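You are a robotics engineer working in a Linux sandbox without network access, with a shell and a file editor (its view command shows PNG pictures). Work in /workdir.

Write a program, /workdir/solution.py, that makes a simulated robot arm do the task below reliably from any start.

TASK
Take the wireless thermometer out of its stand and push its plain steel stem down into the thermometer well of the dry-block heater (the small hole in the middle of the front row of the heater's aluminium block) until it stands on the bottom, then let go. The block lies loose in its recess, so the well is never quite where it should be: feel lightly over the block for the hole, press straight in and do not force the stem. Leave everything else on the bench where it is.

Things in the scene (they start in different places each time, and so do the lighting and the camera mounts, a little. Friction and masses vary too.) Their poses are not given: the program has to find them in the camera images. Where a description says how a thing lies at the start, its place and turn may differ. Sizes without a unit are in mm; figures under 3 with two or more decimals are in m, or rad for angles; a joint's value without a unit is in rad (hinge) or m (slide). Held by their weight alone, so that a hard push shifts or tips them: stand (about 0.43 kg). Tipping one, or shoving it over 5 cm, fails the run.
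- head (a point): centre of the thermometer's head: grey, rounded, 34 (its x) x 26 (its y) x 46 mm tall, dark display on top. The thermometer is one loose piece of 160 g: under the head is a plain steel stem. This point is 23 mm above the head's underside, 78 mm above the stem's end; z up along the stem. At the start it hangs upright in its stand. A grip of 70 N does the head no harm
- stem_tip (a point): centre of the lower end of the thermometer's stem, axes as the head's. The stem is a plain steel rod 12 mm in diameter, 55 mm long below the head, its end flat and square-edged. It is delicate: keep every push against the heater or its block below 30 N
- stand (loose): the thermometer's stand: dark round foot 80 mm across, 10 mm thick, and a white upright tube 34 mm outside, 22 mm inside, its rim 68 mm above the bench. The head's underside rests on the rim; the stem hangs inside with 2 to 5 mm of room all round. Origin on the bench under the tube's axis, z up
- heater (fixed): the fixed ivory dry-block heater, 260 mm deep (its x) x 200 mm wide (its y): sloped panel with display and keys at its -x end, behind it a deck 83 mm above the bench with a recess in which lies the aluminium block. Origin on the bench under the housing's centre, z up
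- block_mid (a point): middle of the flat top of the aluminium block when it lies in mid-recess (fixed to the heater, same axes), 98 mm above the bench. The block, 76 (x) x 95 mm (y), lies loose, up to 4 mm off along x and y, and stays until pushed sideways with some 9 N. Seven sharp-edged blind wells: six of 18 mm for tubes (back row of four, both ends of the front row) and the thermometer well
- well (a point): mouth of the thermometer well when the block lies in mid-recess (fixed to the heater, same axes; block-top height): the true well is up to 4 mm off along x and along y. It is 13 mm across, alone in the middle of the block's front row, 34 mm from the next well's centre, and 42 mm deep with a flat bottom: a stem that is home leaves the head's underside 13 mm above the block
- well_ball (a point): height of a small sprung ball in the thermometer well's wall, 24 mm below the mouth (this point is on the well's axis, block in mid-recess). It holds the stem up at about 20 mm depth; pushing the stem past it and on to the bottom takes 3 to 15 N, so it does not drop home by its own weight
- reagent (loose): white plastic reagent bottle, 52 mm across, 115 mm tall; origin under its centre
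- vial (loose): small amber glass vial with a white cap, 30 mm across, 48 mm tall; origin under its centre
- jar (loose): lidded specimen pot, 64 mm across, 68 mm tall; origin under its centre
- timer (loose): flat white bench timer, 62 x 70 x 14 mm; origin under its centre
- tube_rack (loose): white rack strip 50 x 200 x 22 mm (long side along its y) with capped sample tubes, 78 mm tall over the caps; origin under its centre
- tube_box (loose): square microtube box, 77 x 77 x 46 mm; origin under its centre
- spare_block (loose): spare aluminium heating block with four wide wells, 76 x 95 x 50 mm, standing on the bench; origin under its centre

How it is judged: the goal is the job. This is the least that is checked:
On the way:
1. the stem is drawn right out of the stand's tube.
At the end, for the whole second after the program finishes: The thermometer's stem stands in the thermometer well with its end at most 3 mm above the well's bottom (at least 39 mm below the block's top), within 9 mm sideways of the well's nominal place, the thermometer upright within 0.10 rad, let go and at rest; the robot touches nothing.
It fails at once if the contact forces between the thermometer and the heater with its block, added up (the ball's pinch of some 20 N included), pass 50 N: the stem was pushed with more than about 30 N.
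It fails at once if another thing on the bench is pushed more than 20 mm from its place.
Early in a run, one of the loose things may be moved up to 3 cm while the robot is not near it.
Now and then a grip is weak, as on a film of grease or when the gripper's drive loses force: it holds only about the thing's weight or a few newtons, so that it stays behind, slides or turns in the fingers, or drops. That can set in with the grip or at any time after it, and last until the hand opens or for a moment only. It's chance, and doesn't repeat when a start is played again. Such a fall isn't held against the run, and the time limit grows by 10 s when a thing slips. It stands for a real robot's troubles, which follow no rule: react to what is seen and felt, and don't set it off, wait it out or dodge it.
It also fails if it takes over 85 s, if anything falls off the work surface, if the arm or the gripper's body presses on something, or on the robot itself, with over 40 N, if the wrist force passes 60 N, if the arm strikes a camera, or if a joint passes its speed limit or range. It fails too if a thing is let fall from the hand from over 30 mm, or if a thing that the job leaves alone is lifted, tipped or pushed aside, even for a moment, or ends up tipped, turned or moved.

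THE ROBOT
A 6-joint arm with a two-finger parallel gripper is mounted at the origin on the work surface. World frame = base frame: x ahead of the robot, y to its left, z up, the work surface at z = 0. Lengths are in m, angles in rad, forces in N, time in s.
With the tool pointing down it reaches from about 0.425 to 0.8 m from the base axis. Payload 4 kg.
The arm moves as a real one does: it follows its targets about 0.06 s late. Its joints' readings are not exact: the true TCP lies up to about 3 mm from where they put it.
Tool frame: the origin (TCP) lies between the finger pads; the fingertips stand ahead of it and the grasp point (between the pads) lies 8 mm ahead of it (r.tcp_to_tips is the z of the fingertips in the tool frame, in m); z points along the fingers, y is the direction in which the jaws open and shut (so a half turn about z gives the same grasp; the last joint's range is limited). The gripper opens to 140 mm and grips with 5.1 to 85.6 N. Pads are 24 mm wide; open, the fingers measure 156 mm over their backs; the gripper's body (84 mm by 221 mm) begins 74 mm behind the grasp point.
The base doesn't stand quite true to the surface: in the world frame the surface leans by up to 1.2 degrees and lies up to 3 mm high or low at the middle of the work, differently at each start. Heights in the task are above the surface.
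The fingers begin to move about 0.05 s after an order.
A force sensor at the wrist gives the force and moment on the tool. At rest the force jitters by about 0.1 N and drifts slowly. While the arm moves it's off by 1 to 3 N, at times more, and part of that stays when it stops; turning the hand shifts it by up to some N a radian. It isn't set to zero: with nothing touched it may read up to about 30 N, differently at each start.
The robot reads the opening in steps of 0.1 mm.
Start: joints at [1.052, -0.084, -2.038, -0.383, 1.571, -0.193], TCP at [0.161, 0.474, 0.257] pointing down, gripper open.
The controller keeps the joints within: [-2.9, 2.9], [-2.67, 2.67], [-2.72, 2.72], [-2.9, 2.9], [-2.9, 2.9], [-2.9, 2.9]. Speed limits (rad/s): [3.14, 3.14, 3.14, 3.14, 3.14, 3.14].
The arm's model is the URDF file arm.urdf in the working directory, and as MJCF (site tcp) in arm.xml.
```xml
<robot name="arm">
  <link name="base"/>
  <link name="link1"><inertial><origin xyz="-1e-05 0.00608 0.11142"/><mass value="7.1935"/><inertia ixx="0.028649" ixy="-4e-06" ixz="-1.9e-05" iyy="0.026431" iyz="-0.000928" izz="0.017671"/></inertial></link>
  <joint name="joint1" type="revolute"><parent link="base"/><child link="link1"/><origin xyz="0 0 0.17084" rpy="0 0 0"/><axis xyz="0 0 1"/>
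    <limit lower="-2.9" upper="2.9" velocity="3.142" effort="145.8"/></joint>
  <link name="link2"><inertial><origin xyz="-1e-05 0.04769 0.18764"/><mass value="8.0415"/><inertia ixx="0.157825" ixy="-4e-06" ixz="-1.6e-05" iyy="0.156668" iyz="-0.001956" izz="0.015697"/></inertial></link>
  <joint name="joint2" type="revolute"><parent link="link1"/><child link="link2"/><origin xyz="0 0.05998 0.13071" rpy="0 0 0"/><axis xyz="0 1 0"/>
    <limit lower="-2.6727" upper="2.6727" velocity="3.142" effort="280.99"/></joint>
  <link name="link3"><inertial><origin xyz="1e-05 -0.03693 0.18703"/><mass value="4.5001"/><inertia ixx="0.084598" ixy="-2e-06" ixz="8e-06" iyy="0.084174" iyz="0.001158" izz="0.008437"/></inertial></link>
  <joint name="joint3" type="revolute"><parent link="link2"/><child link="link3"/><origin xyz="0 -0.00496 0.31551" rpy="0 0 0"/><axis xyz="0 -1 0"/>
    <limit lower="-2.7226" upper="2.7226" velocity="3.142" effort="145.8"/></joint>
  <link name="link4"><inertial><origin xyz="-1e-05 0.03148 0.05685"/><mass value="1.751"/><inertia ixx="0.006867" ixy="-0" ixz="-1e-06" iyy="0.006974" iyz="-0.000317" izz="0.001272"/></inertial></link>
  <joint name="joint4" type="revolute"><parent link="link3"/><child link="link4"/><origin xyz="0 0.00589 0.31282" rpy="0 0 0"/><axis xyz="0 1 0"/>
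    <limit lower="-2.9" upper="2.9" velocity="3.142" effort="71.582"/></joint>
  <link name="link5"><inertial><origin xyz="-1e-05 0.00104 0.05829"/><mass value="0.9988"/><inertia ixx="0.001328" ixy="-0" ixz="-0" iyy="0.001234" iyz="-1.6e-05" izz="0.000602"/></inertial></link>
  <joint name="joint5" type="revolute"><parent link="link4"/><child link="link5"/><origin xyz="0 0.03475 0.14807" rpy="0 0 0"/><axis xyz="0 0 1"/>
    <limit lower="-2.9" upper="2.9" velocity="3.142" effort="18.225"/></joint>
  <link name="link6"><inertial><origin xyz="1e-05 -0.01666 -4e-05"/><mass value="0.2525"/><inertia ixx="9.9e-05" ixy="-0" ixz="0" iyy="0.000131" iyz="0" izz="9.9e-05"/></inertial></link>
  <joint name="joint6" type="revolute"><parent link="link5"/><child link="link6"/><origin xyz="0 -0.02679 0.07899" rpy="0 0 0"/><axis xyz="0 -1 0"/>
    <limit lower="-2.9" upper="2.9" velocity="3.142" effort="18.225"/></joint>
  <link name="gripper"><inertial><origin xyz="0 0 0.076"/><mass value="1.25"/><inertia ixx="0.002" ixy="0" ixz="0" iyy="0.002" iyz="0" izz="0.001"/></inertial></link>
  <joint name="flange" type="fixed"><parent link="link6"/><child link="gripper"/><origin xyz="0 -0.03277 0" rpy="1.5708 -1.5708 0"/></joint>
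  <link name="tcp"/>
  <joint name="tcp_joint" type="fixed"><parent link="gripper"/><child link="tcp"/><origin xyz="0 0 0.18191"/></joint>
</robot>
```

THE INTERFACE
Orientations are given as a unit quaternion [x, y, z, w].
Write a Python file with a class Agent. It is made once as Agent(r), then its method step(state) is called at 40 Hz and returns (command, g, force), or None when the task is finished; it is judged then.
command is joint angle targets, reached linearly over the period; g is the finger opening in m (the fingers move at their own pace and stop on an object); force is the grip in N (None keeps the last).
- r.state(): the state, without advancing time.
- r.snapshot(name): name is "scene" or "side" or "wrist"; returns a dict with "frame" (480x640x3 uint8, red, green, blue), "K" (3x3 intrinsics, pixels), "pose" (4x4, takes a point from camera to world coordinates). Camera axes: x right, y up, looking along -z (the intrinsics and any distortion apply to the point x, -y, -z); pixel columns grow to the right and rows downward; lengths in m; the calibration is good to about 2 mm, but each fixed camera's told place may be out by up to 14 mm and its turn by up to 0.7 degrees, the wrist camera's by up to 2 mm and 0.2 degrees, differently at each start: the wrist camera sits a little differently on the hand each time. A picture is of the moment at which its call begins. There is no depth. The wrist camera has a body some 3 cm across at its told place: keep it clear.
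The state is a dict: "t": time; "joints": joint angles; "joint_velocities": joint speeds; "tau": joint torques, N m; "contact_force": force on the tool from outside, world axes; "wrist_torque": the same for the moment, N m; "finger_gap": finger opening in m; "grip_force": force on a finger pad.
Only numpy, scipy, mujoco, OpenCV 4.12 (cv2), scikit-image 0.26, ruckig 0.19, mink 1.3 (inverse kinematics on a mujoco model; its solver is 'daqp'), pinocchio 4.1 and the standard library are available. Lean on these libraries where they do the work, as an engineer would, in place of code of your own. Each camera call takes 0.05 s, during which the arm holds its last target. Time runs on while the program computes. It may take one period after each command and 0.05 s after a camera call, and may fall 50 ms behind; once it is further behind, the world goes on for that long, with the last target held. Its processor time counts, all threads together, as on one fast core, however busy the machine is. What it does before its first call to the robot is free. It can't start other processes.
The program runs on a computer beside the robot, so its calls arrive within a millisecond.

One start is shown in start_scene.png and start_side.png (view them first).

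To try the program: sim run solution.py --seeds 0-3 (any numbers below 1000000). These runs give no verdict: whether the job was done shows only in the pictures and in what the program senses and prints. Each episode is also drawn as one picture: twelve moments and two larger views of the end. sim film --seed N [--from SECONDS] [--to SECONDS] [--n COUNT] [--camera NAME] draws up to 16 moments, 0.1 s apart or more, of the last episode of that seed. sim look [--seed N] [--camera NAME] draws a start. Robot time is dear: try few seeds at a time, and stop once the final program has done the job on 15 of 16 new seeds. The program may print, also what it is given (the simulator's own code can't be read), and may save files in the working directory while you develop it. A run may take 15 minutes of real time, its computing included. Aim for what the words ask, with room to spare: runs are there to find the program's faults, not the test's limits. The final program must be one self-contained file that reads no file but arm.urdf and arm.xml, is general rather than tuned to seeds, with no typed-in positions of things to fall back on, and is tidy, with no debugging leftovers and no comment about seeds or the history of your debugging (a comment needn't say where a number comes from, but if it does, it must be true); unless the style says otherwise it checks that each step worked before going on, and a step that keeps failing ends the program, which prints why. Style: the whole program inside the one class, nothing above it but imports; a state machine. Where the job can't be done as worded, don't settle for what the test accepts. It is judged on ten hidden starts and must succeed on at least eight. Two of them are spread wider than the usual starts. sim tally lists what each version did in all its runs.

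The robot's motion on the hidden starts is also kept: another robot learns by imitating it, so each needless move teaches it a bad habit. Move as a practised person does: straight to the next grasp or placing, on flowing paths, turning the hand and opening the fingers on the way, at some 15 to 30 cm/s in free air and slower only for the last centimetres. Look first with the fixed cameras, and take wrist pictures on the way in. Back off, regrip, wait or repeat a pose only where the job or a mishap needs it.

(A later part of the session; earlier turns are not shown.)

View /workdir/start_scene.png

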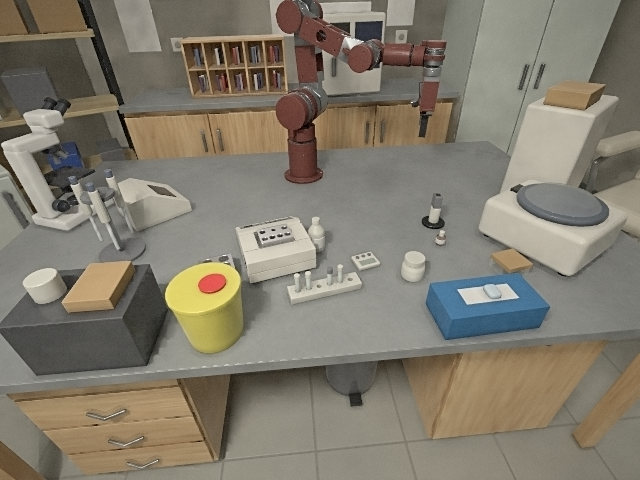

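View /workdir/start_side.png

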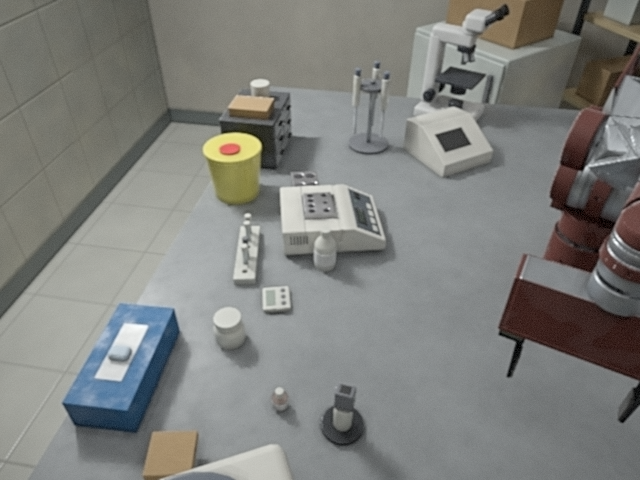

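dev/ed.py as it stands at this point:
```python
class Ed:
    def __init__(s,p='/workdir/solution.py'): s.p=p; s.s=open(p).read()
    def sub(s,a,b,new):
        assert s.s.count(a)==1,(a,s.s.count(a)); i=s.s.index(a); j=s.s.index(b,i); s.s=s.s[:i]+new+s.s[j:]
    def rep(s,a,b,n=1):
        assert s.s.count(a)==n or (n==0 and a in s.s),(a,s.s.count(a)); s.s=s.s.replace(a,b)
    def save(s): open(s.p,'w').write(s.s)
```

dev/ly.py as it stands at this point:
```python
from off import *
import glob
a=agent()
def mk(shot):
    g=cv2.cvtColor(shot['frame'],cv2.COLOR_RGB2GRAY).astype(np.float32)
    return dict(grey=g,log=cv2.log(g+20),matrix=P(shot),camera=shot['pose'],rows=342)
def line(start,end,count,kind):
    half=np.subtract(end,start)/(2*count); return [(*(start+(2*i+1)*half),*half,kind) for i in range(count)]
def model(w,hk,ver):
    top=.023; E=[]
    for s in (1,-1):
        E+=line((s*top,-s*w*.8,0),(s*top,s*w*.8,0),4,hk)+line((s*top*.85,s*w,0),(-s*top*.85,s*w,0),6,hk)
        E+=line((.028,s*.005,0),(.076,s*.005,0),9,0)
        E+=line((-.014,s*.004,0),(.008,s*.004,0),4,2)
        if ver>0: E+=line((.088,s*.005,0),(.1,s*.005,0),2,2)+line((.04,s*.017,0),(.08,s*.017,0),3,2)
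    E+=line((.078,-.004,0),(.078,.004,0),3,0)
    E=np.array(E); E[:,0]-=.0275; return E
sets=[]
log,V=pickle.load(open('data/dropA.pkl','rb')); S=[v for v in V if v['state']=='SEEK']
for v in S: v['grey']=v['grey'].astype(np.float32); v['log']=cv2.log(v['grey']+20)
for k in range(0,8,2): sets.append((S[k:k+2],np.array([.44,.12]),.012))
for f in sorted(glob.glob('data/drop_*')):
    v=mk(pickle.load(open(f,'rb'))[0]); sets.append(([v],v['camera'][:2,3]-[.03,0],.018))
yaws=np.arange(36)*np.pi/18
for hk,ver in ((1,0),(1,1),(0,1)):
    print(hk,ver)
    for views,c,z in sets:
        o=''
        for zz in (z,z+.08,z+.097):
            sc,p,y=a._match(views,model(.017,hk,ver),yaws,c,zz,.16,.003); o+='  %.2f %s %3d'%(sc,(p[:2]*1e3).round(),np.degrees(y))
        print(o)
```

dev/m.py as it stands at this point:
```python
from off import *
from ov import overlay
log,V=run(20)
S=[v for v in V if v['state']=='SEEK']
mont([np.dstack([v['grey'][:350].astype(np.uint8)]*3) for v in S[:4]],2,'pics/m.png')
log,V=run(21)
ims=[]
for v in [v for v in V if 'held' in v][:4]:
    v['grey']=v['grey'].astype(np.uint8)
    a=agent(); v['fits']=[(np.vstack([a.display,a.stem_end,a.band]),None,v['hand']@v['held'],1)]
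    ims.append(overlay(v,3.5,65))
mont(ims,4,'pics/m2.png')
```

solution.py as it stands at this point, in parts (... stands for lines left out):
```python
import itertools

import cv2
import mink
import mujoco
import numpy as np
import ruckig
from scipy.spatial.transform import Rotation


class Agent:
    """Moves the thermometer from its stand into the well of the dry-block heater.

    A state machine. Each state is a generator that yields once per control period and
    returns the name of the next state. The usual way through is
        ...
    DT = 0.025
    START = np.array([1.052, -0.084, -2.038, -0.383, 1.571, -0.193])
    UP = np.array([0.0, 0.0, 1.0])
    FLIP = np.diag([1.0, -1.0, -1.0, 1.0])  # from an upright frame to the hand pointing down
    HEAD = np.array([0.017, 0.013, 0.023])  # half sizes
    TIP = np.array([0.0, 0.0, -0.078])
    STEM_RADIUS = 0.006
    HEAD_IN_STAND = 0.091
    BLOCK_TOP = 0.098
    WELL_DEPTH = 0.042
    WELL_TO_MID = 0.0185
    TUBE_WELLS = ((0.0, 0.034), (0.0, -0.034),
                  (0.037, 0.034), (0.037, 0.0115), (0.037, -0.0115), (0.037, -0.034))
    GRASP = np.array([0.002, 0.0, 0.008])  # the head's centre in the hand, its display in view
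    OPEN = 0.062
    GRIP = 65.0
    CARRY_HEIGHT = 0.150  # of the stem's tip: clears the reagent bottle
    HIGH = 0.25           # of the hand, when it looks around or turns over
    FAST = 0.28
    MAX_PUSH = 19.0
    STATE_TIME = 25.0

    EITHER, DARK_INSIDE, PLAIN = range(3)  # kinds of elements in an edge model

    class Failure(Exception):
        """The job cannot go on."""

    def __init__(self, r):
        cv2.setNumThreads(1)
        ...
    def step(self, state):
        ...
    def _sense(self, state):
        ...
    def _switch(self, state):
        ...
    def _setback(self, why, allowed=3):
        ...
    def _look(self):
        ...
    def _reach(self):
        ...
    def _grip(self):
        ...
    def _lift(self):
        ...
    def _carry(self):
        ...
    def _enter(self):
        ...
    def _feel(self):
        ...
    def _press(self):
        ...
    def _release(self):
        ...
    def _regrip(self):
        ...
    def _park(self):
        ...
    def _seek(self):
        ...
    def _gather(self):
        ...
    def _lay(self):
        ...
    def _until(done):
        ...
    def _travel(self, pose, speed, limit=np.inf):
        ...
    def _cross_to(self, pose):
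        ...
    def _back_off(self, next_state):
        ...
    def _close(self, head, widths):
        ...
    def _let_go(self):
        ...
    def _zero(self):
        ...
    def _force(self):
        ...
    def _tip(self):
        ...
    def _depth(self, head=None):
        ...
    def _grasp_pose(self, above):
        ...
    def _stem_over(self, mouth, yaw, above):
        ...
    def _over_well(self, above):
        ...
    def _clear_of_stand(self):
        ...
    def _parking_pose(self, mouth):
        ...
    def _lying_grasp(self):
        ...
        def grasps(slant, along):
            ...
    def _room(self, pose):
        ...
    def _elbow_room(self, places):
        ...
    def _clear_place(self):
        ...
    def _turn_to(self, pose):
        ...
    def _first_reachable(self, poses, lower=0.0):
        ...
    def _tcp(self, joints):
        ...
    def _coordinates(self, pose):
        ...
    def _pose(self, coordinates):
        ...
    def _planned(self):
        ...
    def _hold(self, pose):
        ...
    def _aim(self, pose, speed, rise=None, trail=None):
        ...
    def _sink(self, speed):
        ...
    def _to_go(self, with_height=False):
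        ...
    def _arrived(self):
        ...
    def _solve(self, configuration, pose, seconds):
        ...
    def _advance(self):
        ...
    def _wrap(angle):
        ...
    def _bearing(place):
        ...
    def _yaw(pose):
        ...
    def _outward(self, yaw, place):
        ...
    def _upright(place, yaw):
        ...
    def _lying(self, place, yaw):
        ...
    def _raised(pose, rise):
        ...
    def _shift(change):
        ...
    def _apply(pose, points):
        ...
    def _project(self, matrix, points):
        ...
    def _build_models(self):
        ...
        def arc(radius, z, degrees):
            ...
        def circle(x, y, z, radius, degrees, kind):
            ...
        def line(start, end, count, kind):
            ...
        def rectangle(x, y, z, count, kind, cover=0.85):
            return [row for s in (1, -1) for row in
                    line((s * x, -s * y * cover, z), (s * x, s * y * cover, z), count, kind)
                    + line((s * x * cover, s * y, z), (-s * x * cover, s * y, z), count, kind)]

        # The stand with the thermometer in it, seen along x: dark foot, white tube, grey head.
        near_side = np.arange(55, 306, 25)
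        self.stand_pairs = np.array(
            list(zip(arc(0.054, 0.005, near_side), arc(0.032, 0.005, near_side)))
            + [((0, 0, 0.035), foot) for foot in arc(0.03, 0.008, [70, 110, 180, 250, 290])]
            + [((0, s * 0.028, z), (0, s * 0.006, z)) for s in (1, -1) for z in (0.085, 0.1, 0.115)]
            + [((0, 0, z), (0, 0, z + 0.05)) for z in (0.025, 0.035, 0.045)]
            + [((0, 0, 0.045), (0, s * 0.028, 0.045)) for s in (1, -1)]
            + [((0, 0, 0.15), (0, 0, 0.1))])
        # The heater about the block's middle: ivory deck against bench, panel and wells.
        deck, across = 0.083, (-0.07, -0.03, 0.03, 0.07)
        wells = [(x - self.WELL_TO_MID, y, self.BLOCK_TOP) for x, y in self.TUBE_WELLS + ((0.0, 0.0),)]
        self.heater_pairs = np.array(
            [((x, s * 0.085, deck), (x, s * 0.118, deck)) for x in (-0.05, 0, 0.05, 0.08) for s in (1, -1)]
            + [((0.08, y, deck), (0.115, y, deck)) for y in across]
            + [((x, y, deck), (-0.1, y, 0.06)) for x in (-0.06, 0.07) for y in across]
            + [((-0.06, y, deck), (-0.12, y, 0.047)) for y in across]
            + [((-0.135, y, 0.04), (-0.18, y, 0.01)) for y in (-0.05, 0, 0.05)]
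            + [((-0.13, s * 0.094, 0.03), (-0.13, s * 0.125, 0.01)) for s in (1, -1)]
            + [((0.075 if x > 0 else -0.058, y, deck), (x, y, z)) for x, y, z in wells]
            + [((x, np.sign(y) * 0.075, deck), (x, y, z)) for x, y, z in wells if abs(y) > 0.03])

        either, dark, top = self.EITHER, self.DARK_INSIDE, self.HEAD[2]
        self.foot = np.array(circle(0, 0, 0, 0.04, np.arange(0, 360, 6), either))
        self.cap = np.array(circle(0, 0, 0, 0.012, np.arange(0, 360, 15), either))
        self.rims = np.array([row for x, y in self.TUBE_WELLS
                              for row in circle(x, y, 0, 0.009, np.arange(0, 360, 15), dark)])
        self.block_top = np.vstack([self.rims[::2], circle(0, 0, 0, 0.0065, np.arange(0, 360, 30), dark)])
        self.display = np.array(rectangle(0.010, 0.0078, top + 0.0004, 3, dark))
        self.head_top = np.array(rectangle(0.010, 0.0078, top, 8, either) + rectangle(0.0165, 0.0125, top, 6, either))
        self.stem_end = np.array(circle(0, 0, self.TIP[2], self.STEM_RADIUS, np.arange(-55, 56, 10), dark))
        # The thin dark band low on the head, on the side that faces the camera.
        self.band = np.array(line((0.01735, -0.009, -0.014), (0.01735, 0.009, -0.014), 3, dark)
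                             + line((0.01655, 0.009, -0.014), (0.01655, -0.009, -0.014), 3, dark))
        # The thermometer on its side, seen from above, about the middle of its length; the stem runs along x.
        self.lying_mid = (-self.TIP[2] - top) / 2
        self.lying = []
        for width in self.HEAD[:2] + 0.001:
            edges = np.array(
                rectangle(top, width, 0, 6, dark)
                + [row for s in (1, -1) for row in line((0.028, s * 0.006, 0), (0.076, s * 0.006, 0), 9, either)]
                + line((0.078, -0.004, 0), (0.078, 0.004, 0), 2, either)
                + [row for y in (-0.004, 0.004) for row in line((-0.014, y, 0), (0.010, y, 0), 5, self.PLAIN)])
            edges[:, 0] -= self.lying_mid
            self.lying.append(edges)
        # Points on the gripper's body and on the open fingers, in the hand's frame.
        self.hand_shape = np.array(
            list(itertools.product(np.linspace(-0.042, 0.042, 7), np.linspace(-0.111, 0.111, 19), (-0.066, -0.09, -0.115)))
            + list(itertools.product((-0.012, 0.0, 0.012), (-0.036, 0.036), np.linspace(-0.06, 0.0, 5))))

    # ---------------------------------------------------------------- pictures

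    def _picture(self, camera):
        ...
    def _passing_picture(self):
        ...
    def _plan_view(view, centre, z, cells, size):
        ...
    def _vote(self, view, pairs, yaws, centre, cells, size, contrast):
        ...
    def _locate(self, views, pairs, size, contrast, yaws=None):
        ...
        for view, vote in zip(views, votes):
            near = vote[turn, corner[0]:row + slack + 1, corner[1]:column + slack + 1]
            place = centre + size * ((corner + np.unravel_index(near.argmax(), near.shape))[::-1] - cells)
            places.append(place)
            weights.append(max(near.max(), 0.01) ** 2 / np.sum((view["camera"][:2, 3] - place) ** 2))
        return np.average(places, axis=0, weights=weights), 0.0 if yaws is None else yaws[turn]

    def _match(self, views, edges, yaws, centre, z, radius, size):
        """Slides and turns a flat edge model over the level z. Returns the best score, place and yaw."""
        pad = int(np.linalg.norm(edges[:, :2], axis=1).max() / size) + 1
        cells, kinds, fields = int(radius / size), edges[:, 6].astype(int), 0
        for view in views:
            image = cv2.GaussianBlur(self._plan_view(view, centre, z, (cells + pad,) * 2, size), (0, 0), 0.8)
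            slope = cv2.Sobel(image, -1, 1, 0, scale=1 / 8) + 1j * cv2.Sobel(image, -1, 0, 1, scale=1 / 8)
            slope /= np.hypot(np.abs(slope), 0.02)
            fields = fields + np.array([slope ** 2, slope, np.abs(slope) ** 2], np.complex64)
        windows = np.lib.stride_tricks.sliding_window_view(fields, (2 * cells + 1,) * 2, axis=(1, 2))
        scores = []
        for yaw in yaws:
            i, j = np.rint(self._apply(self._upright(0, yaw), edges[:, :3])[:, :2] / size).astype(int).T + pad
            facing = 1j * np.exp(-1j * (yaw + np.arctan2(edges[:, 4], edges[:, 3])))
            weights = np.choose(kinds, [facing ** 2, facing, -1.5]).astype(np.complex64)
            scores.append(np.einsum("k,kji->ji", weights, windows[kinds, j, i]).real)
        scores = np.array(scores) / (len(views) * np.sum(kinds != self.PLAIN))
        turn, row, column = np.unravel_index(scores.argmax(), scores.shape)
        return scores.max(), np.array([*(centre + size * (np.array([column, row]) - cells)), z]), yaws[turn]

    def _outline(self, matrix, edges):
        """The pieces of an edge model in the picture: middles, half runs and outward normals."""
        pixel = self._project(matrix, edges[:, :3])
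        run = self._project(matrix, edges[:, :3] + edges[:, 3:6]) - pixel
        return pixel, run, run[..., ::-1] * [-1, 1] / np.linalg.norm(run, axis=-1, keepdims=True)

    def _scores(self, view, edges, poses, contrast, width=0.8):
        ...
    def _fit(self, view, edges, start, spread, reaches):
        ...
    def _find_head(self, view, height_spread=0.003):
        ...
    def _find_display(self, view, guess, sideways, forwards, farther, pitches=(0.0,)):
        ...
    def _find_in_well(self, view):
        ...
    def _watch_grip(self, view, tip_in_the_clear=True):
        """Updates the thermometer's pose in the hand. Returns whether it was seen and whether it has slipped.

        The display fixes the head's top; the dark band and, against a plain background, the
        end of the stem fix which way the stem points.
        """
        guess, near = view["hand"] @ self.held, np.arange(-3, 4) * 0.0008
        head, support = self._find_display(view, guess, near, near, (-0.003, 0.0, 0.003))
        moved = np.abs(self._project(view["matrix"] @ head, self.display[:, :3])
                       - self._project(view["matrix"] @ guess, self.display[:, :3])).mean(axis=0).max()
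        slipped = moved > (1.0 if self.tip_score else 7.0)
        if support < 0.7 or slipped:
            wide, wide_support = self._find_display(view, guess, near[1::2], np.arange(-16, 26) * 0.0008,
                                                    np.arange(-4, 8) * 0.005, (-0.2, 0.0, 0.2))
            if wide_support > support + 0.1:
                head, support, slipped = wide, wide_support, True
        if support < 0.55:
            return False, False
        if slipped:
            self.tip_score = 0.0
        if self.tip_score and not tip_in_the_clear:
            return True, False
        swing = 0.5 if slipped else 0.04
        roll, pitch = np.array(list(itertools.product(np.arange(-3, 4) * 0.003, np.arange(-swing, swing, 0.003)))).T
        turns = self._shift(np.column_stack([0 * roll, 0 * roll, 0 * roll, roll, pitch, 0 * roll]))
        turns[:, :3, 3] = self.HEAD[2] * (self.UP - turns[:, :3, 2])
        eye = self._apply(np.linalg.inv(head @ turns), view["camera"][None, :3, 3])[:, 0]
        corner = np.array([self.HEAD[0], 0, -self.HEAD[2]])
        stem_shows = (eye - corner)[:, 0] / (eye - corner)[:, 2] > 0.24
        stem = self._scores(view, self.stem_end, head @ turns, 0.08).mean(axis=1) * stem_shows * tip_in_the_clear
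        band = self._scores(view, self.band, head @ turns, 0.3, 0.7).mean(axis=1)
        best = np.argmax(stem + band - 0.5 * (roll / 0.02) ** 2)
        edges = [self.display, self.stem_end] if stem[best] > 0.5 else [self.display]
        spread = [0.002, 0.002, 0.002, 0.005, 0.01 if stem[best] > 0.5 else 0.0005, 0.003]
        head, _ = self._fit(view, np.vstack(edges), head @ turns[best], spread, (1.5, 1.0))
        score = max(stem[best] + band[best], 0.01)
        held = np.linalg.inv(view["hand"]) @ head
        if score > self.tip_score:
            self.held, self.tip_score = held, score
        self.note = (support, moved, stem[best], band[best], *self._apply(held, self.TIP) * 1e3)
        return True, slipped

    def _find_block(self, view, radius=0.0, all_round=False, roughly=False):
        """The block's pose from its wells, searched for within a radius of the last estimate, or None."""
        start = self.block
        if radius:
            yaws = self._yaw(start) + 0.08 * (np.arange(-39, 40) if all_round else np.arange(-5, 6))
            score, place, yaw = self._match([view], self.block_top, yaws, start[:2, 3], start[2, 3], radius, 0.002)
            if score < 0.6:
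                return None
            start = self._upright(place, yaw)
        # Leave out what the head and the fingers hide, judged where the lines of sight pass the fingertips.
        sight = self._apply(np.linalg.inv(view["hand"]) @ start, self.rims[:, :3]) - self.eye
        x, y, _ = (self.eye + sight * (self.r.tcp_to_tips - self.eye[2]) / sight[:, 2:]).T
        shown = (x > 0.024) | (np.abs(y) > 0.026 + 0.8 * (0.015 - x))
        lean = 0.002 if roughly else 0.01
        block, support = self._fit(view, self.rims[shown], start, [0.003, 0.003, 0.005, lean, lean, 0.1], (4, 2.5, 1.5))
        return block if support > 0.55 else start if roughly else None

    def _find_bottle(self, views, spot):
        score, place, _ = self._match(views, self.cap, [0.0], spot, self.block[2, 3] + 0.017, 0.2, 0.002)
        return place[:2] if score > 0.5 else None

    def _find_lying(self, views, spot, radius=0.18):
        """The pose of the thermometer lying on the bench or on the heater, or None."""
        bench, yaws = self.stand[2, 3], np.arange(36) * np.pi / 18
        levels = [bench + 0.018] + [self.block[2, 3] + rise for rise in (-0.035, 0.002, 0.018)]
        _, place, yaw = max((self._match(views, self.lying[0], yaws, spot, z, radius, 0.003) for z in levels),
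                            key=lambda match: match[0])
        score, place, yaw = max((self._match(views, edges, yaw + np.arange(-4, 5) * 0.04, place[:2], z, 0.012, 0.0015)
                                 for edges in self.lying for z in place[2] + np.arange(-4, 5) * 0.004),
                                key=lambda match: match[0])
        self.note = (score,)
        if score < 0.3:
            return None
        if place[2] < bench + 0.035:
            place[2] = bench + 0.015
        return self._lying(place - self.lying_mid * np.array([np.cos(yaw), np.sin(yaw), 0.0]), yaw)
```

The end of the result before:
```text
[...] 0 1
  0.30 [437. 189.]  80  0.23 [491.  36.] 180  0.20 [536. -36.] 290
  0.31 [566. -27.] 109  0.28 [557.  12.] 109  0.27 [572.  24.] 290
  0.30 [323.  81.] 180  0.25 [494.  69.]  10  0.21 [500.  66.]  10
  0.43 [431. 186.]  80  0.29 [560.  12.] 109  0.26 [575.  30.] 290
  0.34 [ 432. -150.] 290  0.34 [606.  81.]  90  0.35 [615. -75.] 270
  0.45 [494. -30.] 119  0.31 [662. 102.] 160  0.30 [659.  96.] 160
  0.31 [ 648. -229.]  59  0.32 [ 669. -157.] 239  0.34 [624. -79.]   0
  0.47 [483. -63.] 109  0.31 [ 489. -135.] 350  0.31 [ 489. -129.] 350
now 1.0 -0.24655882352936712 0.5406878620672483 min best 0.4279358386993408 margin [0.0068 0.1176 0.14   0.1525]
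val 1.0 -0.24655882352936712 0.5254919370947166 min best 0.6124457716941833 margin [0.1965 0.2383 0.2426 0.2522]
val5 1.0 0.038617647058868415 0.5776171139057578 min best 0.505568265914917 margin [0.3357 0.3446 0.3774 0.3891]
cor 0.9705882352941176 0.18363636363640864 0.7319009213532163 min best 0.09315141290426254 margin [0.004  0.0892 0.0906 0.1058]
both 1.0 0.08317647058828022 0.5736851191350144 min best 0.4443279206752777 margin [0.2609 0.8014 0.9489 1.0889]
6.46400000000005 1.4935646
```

```bash
cd /workdir; cat > dev/ly2.py <<'E'
exec(open('/workdir/dev/ly.py').read().split('yaws=np.arange')[0])
def parts(w):
    top=.023; G=[]
    for s in (1,-1):
        G.append(line((top*.85,s*w,0),(-top*.85,s*w,0),5,0)); G.append(line((.028,s*.0055,0),(.076,s*.0055,0),5,0))
    G.append(line((-top,-.011,0),(-top,.011,0),5,0)); G.append(line((.021,-.014,0),(.021,.014,0),5,0))
    G.append(line((.078,-.004,0),(.078,.004,0),5,0))
    G.append([r for s in (1,-1) for r in line((-.013,s*.004,0),(.006,s*.004,0),2,2)]+line((-.005,0,0),(0,0,0),1,2))
    E=np.array(G); E[...,0]-=.0275; return E
def match(views,E,yaws,c,z,radius,size,floor):
    pad=int(.06/size)+1; cells=int(radius/size); F=[]
    for v in views:
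        im=cv2.GaussianBlur(a._plan_view(v,c,z,(cells+pad,)*2,size),(0,0),.6)
        g=cv2.Sobel(im,-1,1,0,scale=1/8)+1j*cv2.Sobel(im,-1,0,1,scale=1/8)
        g/=np.hypot(cv2.dilate(np.abs(g),np.ones((3,3))),floor)
        F.append(g*g)
    f=np.mean(F,0); W=np.lib.stride_tricks.sliding_window_view(np.array([f,np.mean(np.abs(F),0)],np.complex64),(2*cells+1,)*2,axis=(1,2))
    e=E.reshape(-1,7); k=(e[:,6]>0).astype(int); S=[]
    for y in yaws:
        i,j=np.rint(a._apply(a._upright(0,y),e[:,:3])[:,:2]/size).astype(int).T+pad
        w=np.where(k,-1,-np.exp(-2j*(y+np.arctan2(e[:,4],e[:,3])))).astype(np.complex64)
        p=(w[:,None,None]*W[k,j,i]).real.reshape(len(E),5,2*cells+1,-1).mean(1)
        S.append(np.sqrt(np.clip(p[:-1],0,1)).mean(0)+.7*p[-1])
    S=np.array(S); t,r,cc=np.unravel_index(S.argmax(),S.shape); M=S.max(0); cv2.circle(M,(int(cc),int(r)),int(.04/size),0,-1)
    return S.max(),np.r_[c+size*(np.array([cc,r])-cells),z],yaws[t],M.max()
yaws=np.arange(48)*np.pi/24; ims=[]
for views,c,z in sets:
    o=''; im=np.dstack([views[0]['grey'][:350].astype(np.uint8)]*3); t=time.process_time()
    for zz,col in ((z+.005,(255,0,0)),(z+.083,(0,255,0)),(z+.1,(0,0,255))):
        sc,p,y,s2=match(views,parts(.0165),yaws,c,zz,.16,.0025,.015); o+='  %.2f(%.2f) %s %3d'%(sc,s2,(p[:2]*1e3).round(),np.degrees(y))
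        for u in a._project(views[0]['matrix']@a._upright(p,y),parts(.0165).reshape(-1,7)[:,:3]): cv2.circle(im,tuple(u.round().astype(int).tolist()),1,col,-1)
    print(o,round(time.process_time()-t,1)); ims.append(im)
mont(ims,3,'pics/m.png')
E
python dev/ly2.py
```

View /workdir/pics/m.png

```text
  0.44(0.44) [425. 185.]  82  0.47(0.44) [422.  30.] 270  0.42(0.39) [428.  27.] 270 0.6
  0.51(0.46) [428. 185.]  82  0.47(0.45) [482.  32.] 277  0.44(0.42) [485.  30.] 277 0.6
  0.44(0.40) [325.  80.] 180  0.52(0.48) [482.  30.] 277  0.50(0.43) [442.  25.] 270 0.5
  0.50(0.45) [428. 188.]  75  0.45(0.42) [485.  32.] 277  0.43(0.43) [305.  37.] 172 0.5
  0.51(0.48) [473.  15.]  82  0.59(0.52) [485.  10.]  90  0.55(0.49) [623.  72.] 270 0.5
  0.57(0.50) [497. -28.] 119  0.41(0.41) [624. 117.]  75  0.49(0.43) [ 499. -115.] 105 0.5
  0.46(0.45) [ 522. -129.]  90  0.51(0.51) [ 602. -106.] 255  0.52(0.48) [ 487. -121.]  75 0.5
  0.66(0.48) [481. -60.] 112  0.46(0.43) [ 481. -168.] 165  0.45(0.43) [ 484. -158.] 165 0.5
```

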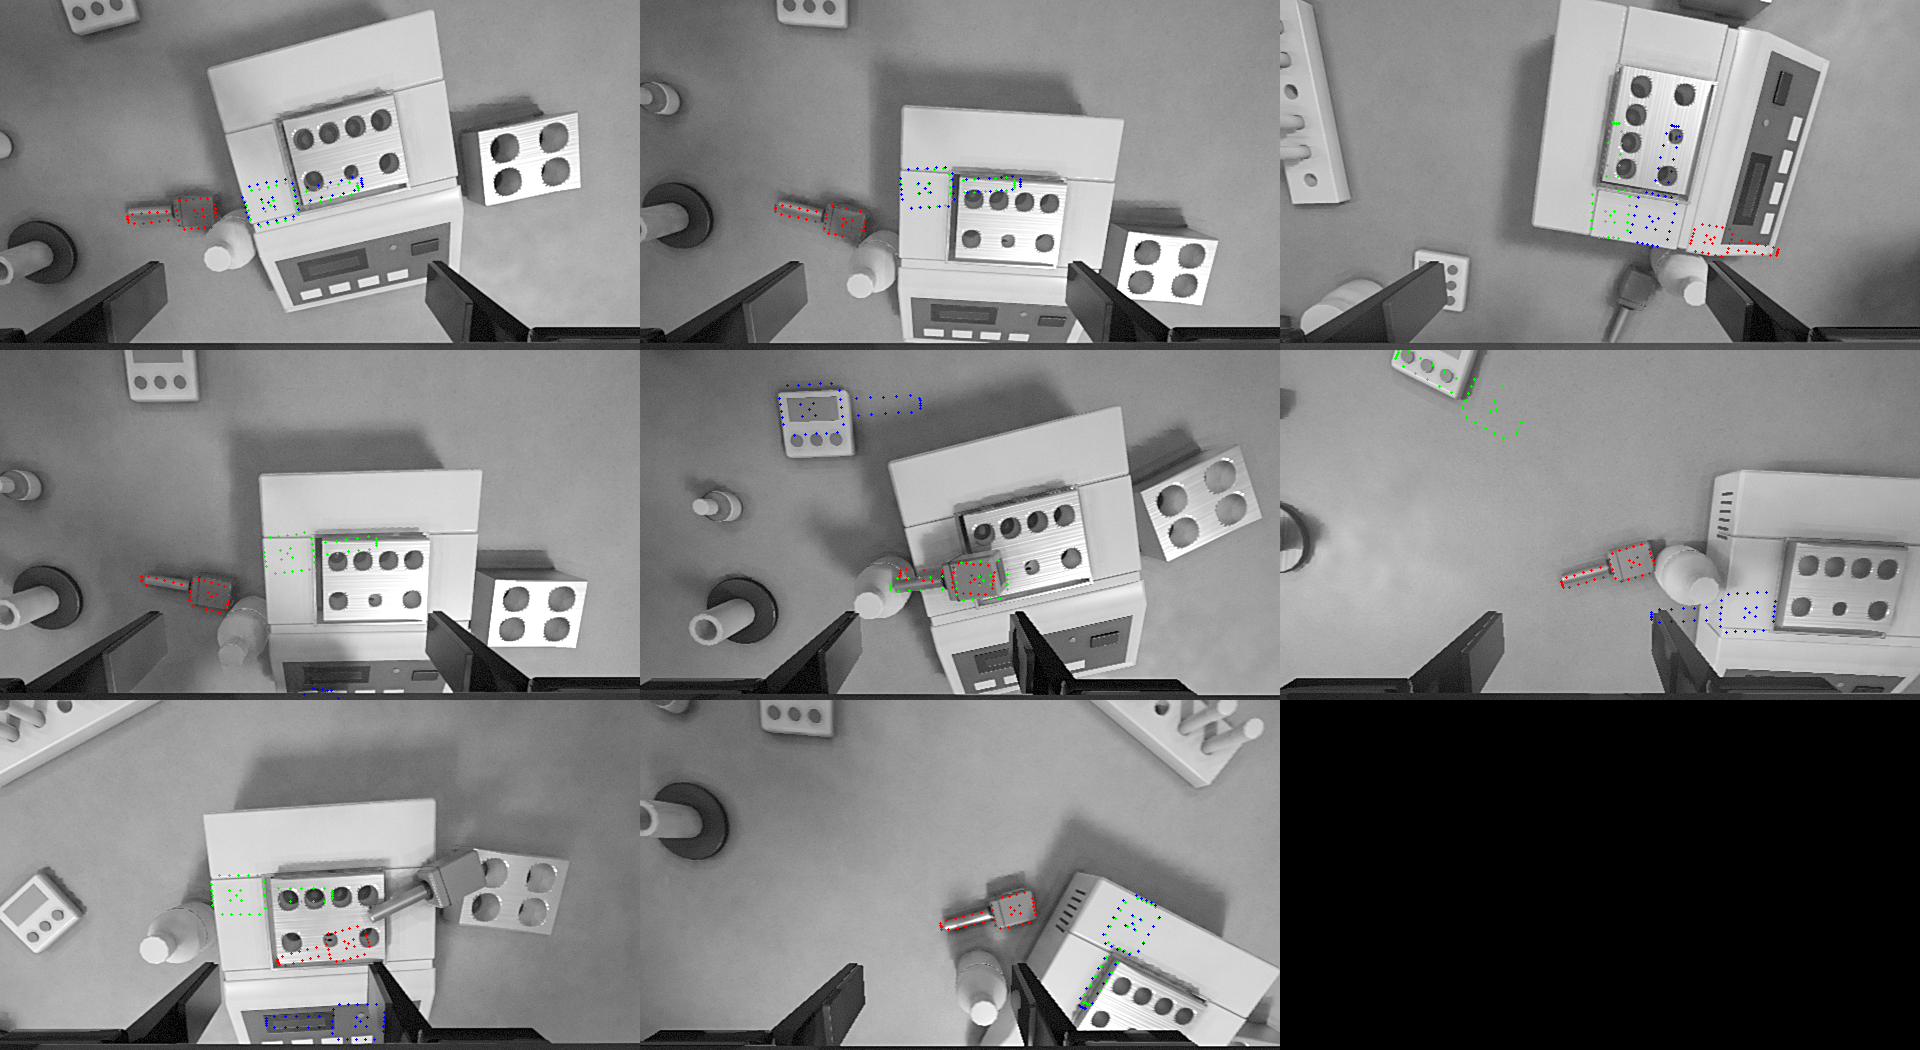

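```bash
cd /workdir; cat > dev/p.py <<'E'
from ed import *
e=Ed()
# ---- models
e.rep("    EITHER, DARK_INSIDE, PLAIN = range(3)  # kinds of elements in an edge model","    EITHER, DARK_INSIDE = range(2)  # kinds of edge")
e.sub("        # The thin dark band low on the head","        # Points on the gripper's body",'''        # The thin dark band low on the head, on the side that faces the camera: lower edge, upper edge, corners.
        self.band = np.array(line((0.01735, -0.0125, -0.014), (0.01735, 0.0125, -0.014), 5, dark)
                             + line((0.01655, 0.0125, -0.014), (0.01655, -0.0125, -0.014), 5, dark))
        self.band_corners = np.array([(0.01735, y, -0.014, 0, 0.0008, 0, dark) for y in (-0.012, 0.012)])
        # The thermometer on either of its sides, seen from above, its stem along x: seven parts of five pieces.
        self.lying = [np.array([part for s in (1, -1) for part in (
            line((-0.0195, s * width, 0), (0.0195, s * width, 0), 5, either),
            line((0.028, s * 0.0055, 0), (0.076, s * 0.0055, 0), 5, either))]
            + [line((x, -y, 0), (x, y, 0), 5, either) for x, y in ((-top, 0.011), (0.021, 0.014), (0.078, 0.004))])
            for width in self.HEAD[:2]]
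''')
# ---- matching
e.sub("    def _match(self","    def _outline(",'''    def _slopes(self, view, centre, z, cells, size, blur):
        """A square plan view and its gradient, as complex numbers."""
        image = cv2.GaussianBlur(self._plan_view(view, centre, z, (cells, cells), size), (0, 0), blur)
        return image, cv2.Sobel(image, -1, 1, 0, scale=1 / 8) + 1j * cv2.Sobel(image, -1, 0, 1, scale=1 / 8)

    def _laid_out(self, edges, yaw, size):
        """The rows and columns of a turned edge model, and factors that turn its outward normals onto 1."""
        cells = np.rint(self._apply(self._upright(0, yaw), edges[..., :3]) / size).astype(int)
        facing = 1j * np.exp(-1j * (yaw + np.arctan2(edges[..., 4], edges[..., 3])))
        return cells[..., 1], cells[..., 0], facing.astype(np.complex64)

    @staticmethod
    def _peak(scores, yaws, centre, z, size):
        turn, row, column = np.unravel_index(np.argmax(scores), np.shape(scores))
        place = centre + size * (np.array([column, row]) - len(scores[0]) // 2)
        return scores[turn][row, column], np.array([*place, z]), yaws[turn]

    def _match(self, views, edges, yaws, centre, z, radius, size):
        """Slides and turns a flat edge model over the level z. Returns the best score, place and yaw."""
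        pad, cells = int(np.linalg.norm(edges[:, :2], axis=1).max() / size) + 1, int(radius / size)
        power = 1 if edges[0, 6] == self.DARK_INSIDE else 2  # squaring makes the two polarities alike
        slopes = [self._slopes(view, centre, z, cells + pad, size, 0.8)[1] for view in views]
        field = np.mean([(slope / np.hypot(np.abs(slope), 0.02)) ** power for slope in slopes], axis=0)
        windows = sliding_window_view(field.astype(np.complex64), (2 * cells + 1,) * 2)
        scores = []
        for yaw in yaws:
            rows, columns, facing = self._laid_out(edges, yaw, size)
            scores.append(np.einsum("k,kji->ji", facing ** power, windows[rows + pad, columns + pad]).real / len(edges))
        return self._peak(scores, yaws, centre, z, size)

    def _match_lying(self, views, parts, yaws, centre, z, radius, size):
        """Like _match for the lying thermometer, of which every part must show, round a plain grey head."""
        pad, cells, field, flaws = int(0.08 / size) + 1, int(radius / size), 0, 0
        for view in views:
            image, slope = self._slopes(view, centre, z, cells + pad, size, 0.6)
            slope /= np.hypot(cv2.dilate(np.abs(slope), np.ones((3, 3))), 0.015)
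            shade = image - np.median(view["log"][:view["rows"]])
            field = field + slope ** 2 / len(views)
            flaws = flaws + (0.7 * np.abs(slope) ** 2 + np.clip(np.abs(shade + 0.3) - 0.3, 0, 0.4)) / len(views)
        inside = cv2.blur(flaws, (int(0.014 / size) | 1,) * 2)[pad:-pad, pad:-pad]
        windows = sliding_window_view(field.astype(np.complex64), (2 * cells + 1,) * 2)
        scores = []
        for yaw in yaws:
            rows, columns, facing = self._laid_out(parts, yaw, size)
            shown = np.einsum("pk,pkji->pji", facing ** 2, windows[rows + pad, columns + pad]).real / parts.shape[1]
            scores.append(np.sqrt(np.clip(shown, 0, 1)).mean(axis=0) - inside)
        return self._peak(scores, yaws, centre, z, size)

''')
e.rep("import ruckig\n","import ruckig\nfrom numpy.lib.stride_tricks import sliding_window_view\n")
# ---- in-hand
e.sub("        swing = 0.5 if slipped else 0.04","        held = np.linalg.inv(view[\"hand\"]) @ head",'''        swing = 0.5 if slipped else 0.06
        poses = self._swung(head, [0.0], np.arange(-swing, swing, 0.003))
        lower, upper = np.split(self._scores(view, self.band, poses, 0.2, 0.7), 2, axis=1)
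        band = (np.minimum(lower, upper[:, ::-1]).mean(axis=1)
                + self._scores(view, self.band_corners, poses, 0.5, 1.1).min(axis=1))
        if band.max() > 0.4:
            head = poses[band.argmax()]
        elif slipped:
            return False, True
        edges, spread, score = self.display, [0.002, 0.002, 0.002, 0.0005, 0.0005, 0.003], 0.1
        if tip_in_the_clear:
            poses = self._swung(head, np.arange(-4, 5) * 0.003, np.arange(-6, 7) * 0.003)
            stem = self._scores(view, self.stem_end, poses, 0.08).mean(axis=1)
            if stem.max() > 0.6:
                head, score = poses[stem.argmax()], stem.max()
                edges, spread = np.vstack([edges, self.stem_end]), [0.002, 0.002, 0.002, 0.005, 0.01, 0.003]
        head, _ = self._fit(view, edges, head, spread, (1.5, 1.0))
''')
e.rep("self.note = (support, moved, stem[best], band[best], *self._apply(held, self.TIP) * 1e3)","self.note = (support, moved, score, band.max(), *self._apply(held, self.TIP) * 1e3)")
e.rep("    def _find_block(",'''    def _swung(self, head, rolls, pitches):
        """A stack of poses of the thermometer, swung about the top of its head."""
        turns = self._shift([(0, 0, 0, roll, pitch, 0) for roll in rolls for pitch in pitches])
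        turns[:, :3, 3] = self.HEAD[2] * (self.UP - turns[:, :3, 2])
        return head @ turns

    def _find_block(''')
e.s=e.s[:e.s.index("    def _find_lying(")]+'''    def _find_lying(self, views, spot, radius=0.18):
        """The pose of the thermometer lying on the bench or on the heater, or None."""
        bench, yaws, matches = self.stand[2, 3], np.arange(48) * np.pi / 24, []
        for level in (bench + 0.02, self.block[2, 3] + 0.002, self.block[2, 3] + 0.02):
            _, place, yaw = self._match_lying(views, self.lying[0], yaws, spot, level, radius, 0.0025)
            x, y, z = self._apply(np.linalg.inv(self.block), place)
            if (abs(x + 0.014) < 0.135 and abs(y) < 0.11) == (z > -0.05):
                matches += [self._match_lying(views, parts, yaw + np.arange(-3, 4) * 0.04, place[:2], level + rise,
                                              0.009, 0.0015)
                            for parts in self.lying for rise in np.arange(-2, 3) * 0.005]
        score, place, yaw = max(matches, key=lambda match: match[0], default=(0.0, None, None))
        self.note = (score,)
        if score < 0.35:
            return None
        if place[2] < bench + 0.035:
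            place[2] = bench + 0.015
        return self._lying(place, yaw)
'''
e.save()
E
python dev/p.py; cat > dev/m.py <<'E'
exec(open('/workdir/dev/ly.py').read().split('yaws=np.arange')[0])
ims=[]
blk=[f[2] for v in V for f in v['fits'] if len(f[0])>90][0]
for k,(views,c,z) in enumerate(sets):
    a.stand=a._upright([0,0,z-.018],0); a.block=blk
    if k>=4:
        sc,p,y=a._match(views,a.block_top,np.arange(-8,9)*.08,c,.096,.25,.002); a.block=a._upright(p,y)
    t=time.process_time(); T=a._find_lying(views,c); print(a.note,None if T is None else T[:3,3],round(time.process_time()-t,1),a._find_bottle(views,c))
    for lv in (a.stand[2,3]+.02,a.block[2,3]+.002,a.block[2,3]+.02): print('    ',a._match_lying(views,a.lying[0],np.arange(48)*np.pi/24,c,lv,.18,.0025))
    im=np.dstack([views[0]['grey'][:350].astype(np.uint8)]*3)
    if T is not None:
        for u in a._project(views[0]['matrix']@a._upright(T[:3,3],np.arctan2(-T[1,2],-T[0,2])),a.lying[0].reshape(-1,7)[:,:3]): cv2.circle(im,tuple(u.round().astype(int).tolist()),1,(255,0,0),-1)
    ims.append(im)
mont(ims,3,'pics/m.png')
for s in (21,12,15,18):
    log,W=run(s); H=[v for v in W if 'held' in v][:2]; a.held=a.FLIP.copy(); a.held[:3,3]=[.002,0,.006]; a.tip_score=0
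    for v in H: print(s,a._watch_grip(v),np.array(a.note))
E
python dev/m.py
```

View /workdir/pics/m.png

```text
(np.float32(0.48886278),) [0.425  0.1585 0.009 ] 0.8 [0.388 0.114]
     (np.float32(0.3985808), array([0.425, 0.16 , 0.014]), np.float64(1.3089969389957472))
     (np.float32(0.42731273), array([ 0.3575, -0.03  ,  0.0977]), np.float64(1.5707963267948966))
     (np.float32(0.2985674), array([ 0.35  , -0.05  ,  0.1157]), np.float64(2.8797932657906435))
(np.float32(0.536687),) [0.4255 0.157  0.009 ] 0.8 [0.388 0.114]
     (np.float32(0.4491686), array([0.4225, 0.16  , 0.014 ]), np.float64(1.4398966328953218))
     (np.float32(0.36143288), array([0.3525, 0.0575, 0.0977]), np.float64(3.141592653589793))
     (np.float32(0.32532722), array([0.57  , 0.1575, 0.1157]), np.float64(0.0))
(np.float32(0.44005835),) [ 0.3705 -0.0325  0.1057] 0.8 [0.39  0.112]
     (np.float32(0.37898353), array([0.305, 0.065, 0.014]), np.float64(4.843288674284264))
     (np.float32(0.4159649), array([ 0.365 , -0.03  ,  0.0977]), np.float64(1.5707963267948966))
     (np.float32(0.3494845), array([ 0.375 , -0.0325,  0.1157]), np.float64(1.5707963267948966))
(np.float32(0.5802999),) [0.4255 0.1585 0.009 ] 0.7 [ 0.48  -0.044]
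     (np.float32(0.5503576), array([0.4225, 0.16  , 0.014 ]), np.float64(1.3089969389957472))
     (np.float32(0.32203433), array([0.57  , 0.0575, 0.0977]), np.float64(4.974188368183839))
     (np.float32(0.33446616), array([0.565 , 0.0825, 0.1157]), np.float64(4.843288674284264))
(np.float32(0.61502963),) [ 0.4851 -0.0178  0.093 ] 0.7 [ 0.5191 -0.1788]
     (np.float32(0.4527409), array([ 0.4676, -0.0128,  0.02  ]), np.float64(1.4398966328953218))
     (np.float32(0.5372343), array([ 0.4851, -0.0178,  0.098 ]), np.float64(1.5707963267948966))
     (np.float32(0.52458656), array([0.6026, 0.0472, 0.116 ]), np.float64(1.5707963267948966))
(np.float32(0.74694324),) [ 0.5135 -0.0489  0.015 ] 0.8 [ 0.519  -0.1869]
     (np.float32(0.587687), array([ 0.509 , -0.0504,  0.02  ]), np.float64(2.0943951023931953))
     (np.float32(0.42381552), array([ 0.629 , -0.0829,  0.098 ]), np.float64(3.272492347489368))
     (np.float32(0.40610018), array([ 0.524 , -0.0404,  0.116 ]), np.float64(4.843288674284264))
(np.float32(0.57440233),) [ 0.4725 -0.143   0.098 ] 0.7 [ 0.55  -0.272]
     (np.float32(0.43500292), array([ 0.4375, -0.0965,  0.02  ]), np.float64(1.4398966328953218))
     (np.float32(0.46031383), array([ 0.4725, -0.1415,  0.098 ]), np.float64(1.4398966328953218))
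     (np.float32(0.41137278), array([ 0.595 , -0.3165,  0.116 ]), np.float64(1.1780972450961724))
(np.float32(0.7233528),) [ 0.4913 -0.0881  0.015 ] 0.8 [ 0.4123 -0.0636]
     (np.float32(0.6241475), array([ 0.4913, -0.0851,  0.02  ]), np.float64(1.9634954084936205))
     (np.float32(0.42191625), array([ 0.5088, -0.0751,  0.098 ]), np.float64(1.9634954084936205))
     (np.float32(0.41176587), array([0.5663, 0.1499, 0.116 ]), np.float64(5.497787143782138))
21 (True, np.False_) [ 1.      1.7195  0.9932  0.9531 -0.5757  0.735  86.5365]
21 (True, np.True_) [ 1.      4.3623  0.1     1.528  -0.8399  0.9414 90.7916]
12 (True, np.False_) [ 1.      0.9393  0.1     1.5476  2.1326 -0.4665 84.506 ]
12 (True, np.False_) [ 1.      0.0846  0.8729  1.5373  2.9134  0.2947 84.6922]
15 (True, np.False_) [ 1.      4.7014  0.1     1.659   4.602  -1.5099 78.4869]
15 (True, np.False_) [ 1.      0.2755  0.1     1.7211  4.6593 -1.7011 79.0389]
18 (True, np.False_) [ 0.9167  0.817   0.9968  1.9144  4.4682 -0.1856 80.161 ]
18 (True, np.False_) [ 0.8333  0.8138  0.7449  1.8527  3.1674 -0.5879 84.691 ]
```

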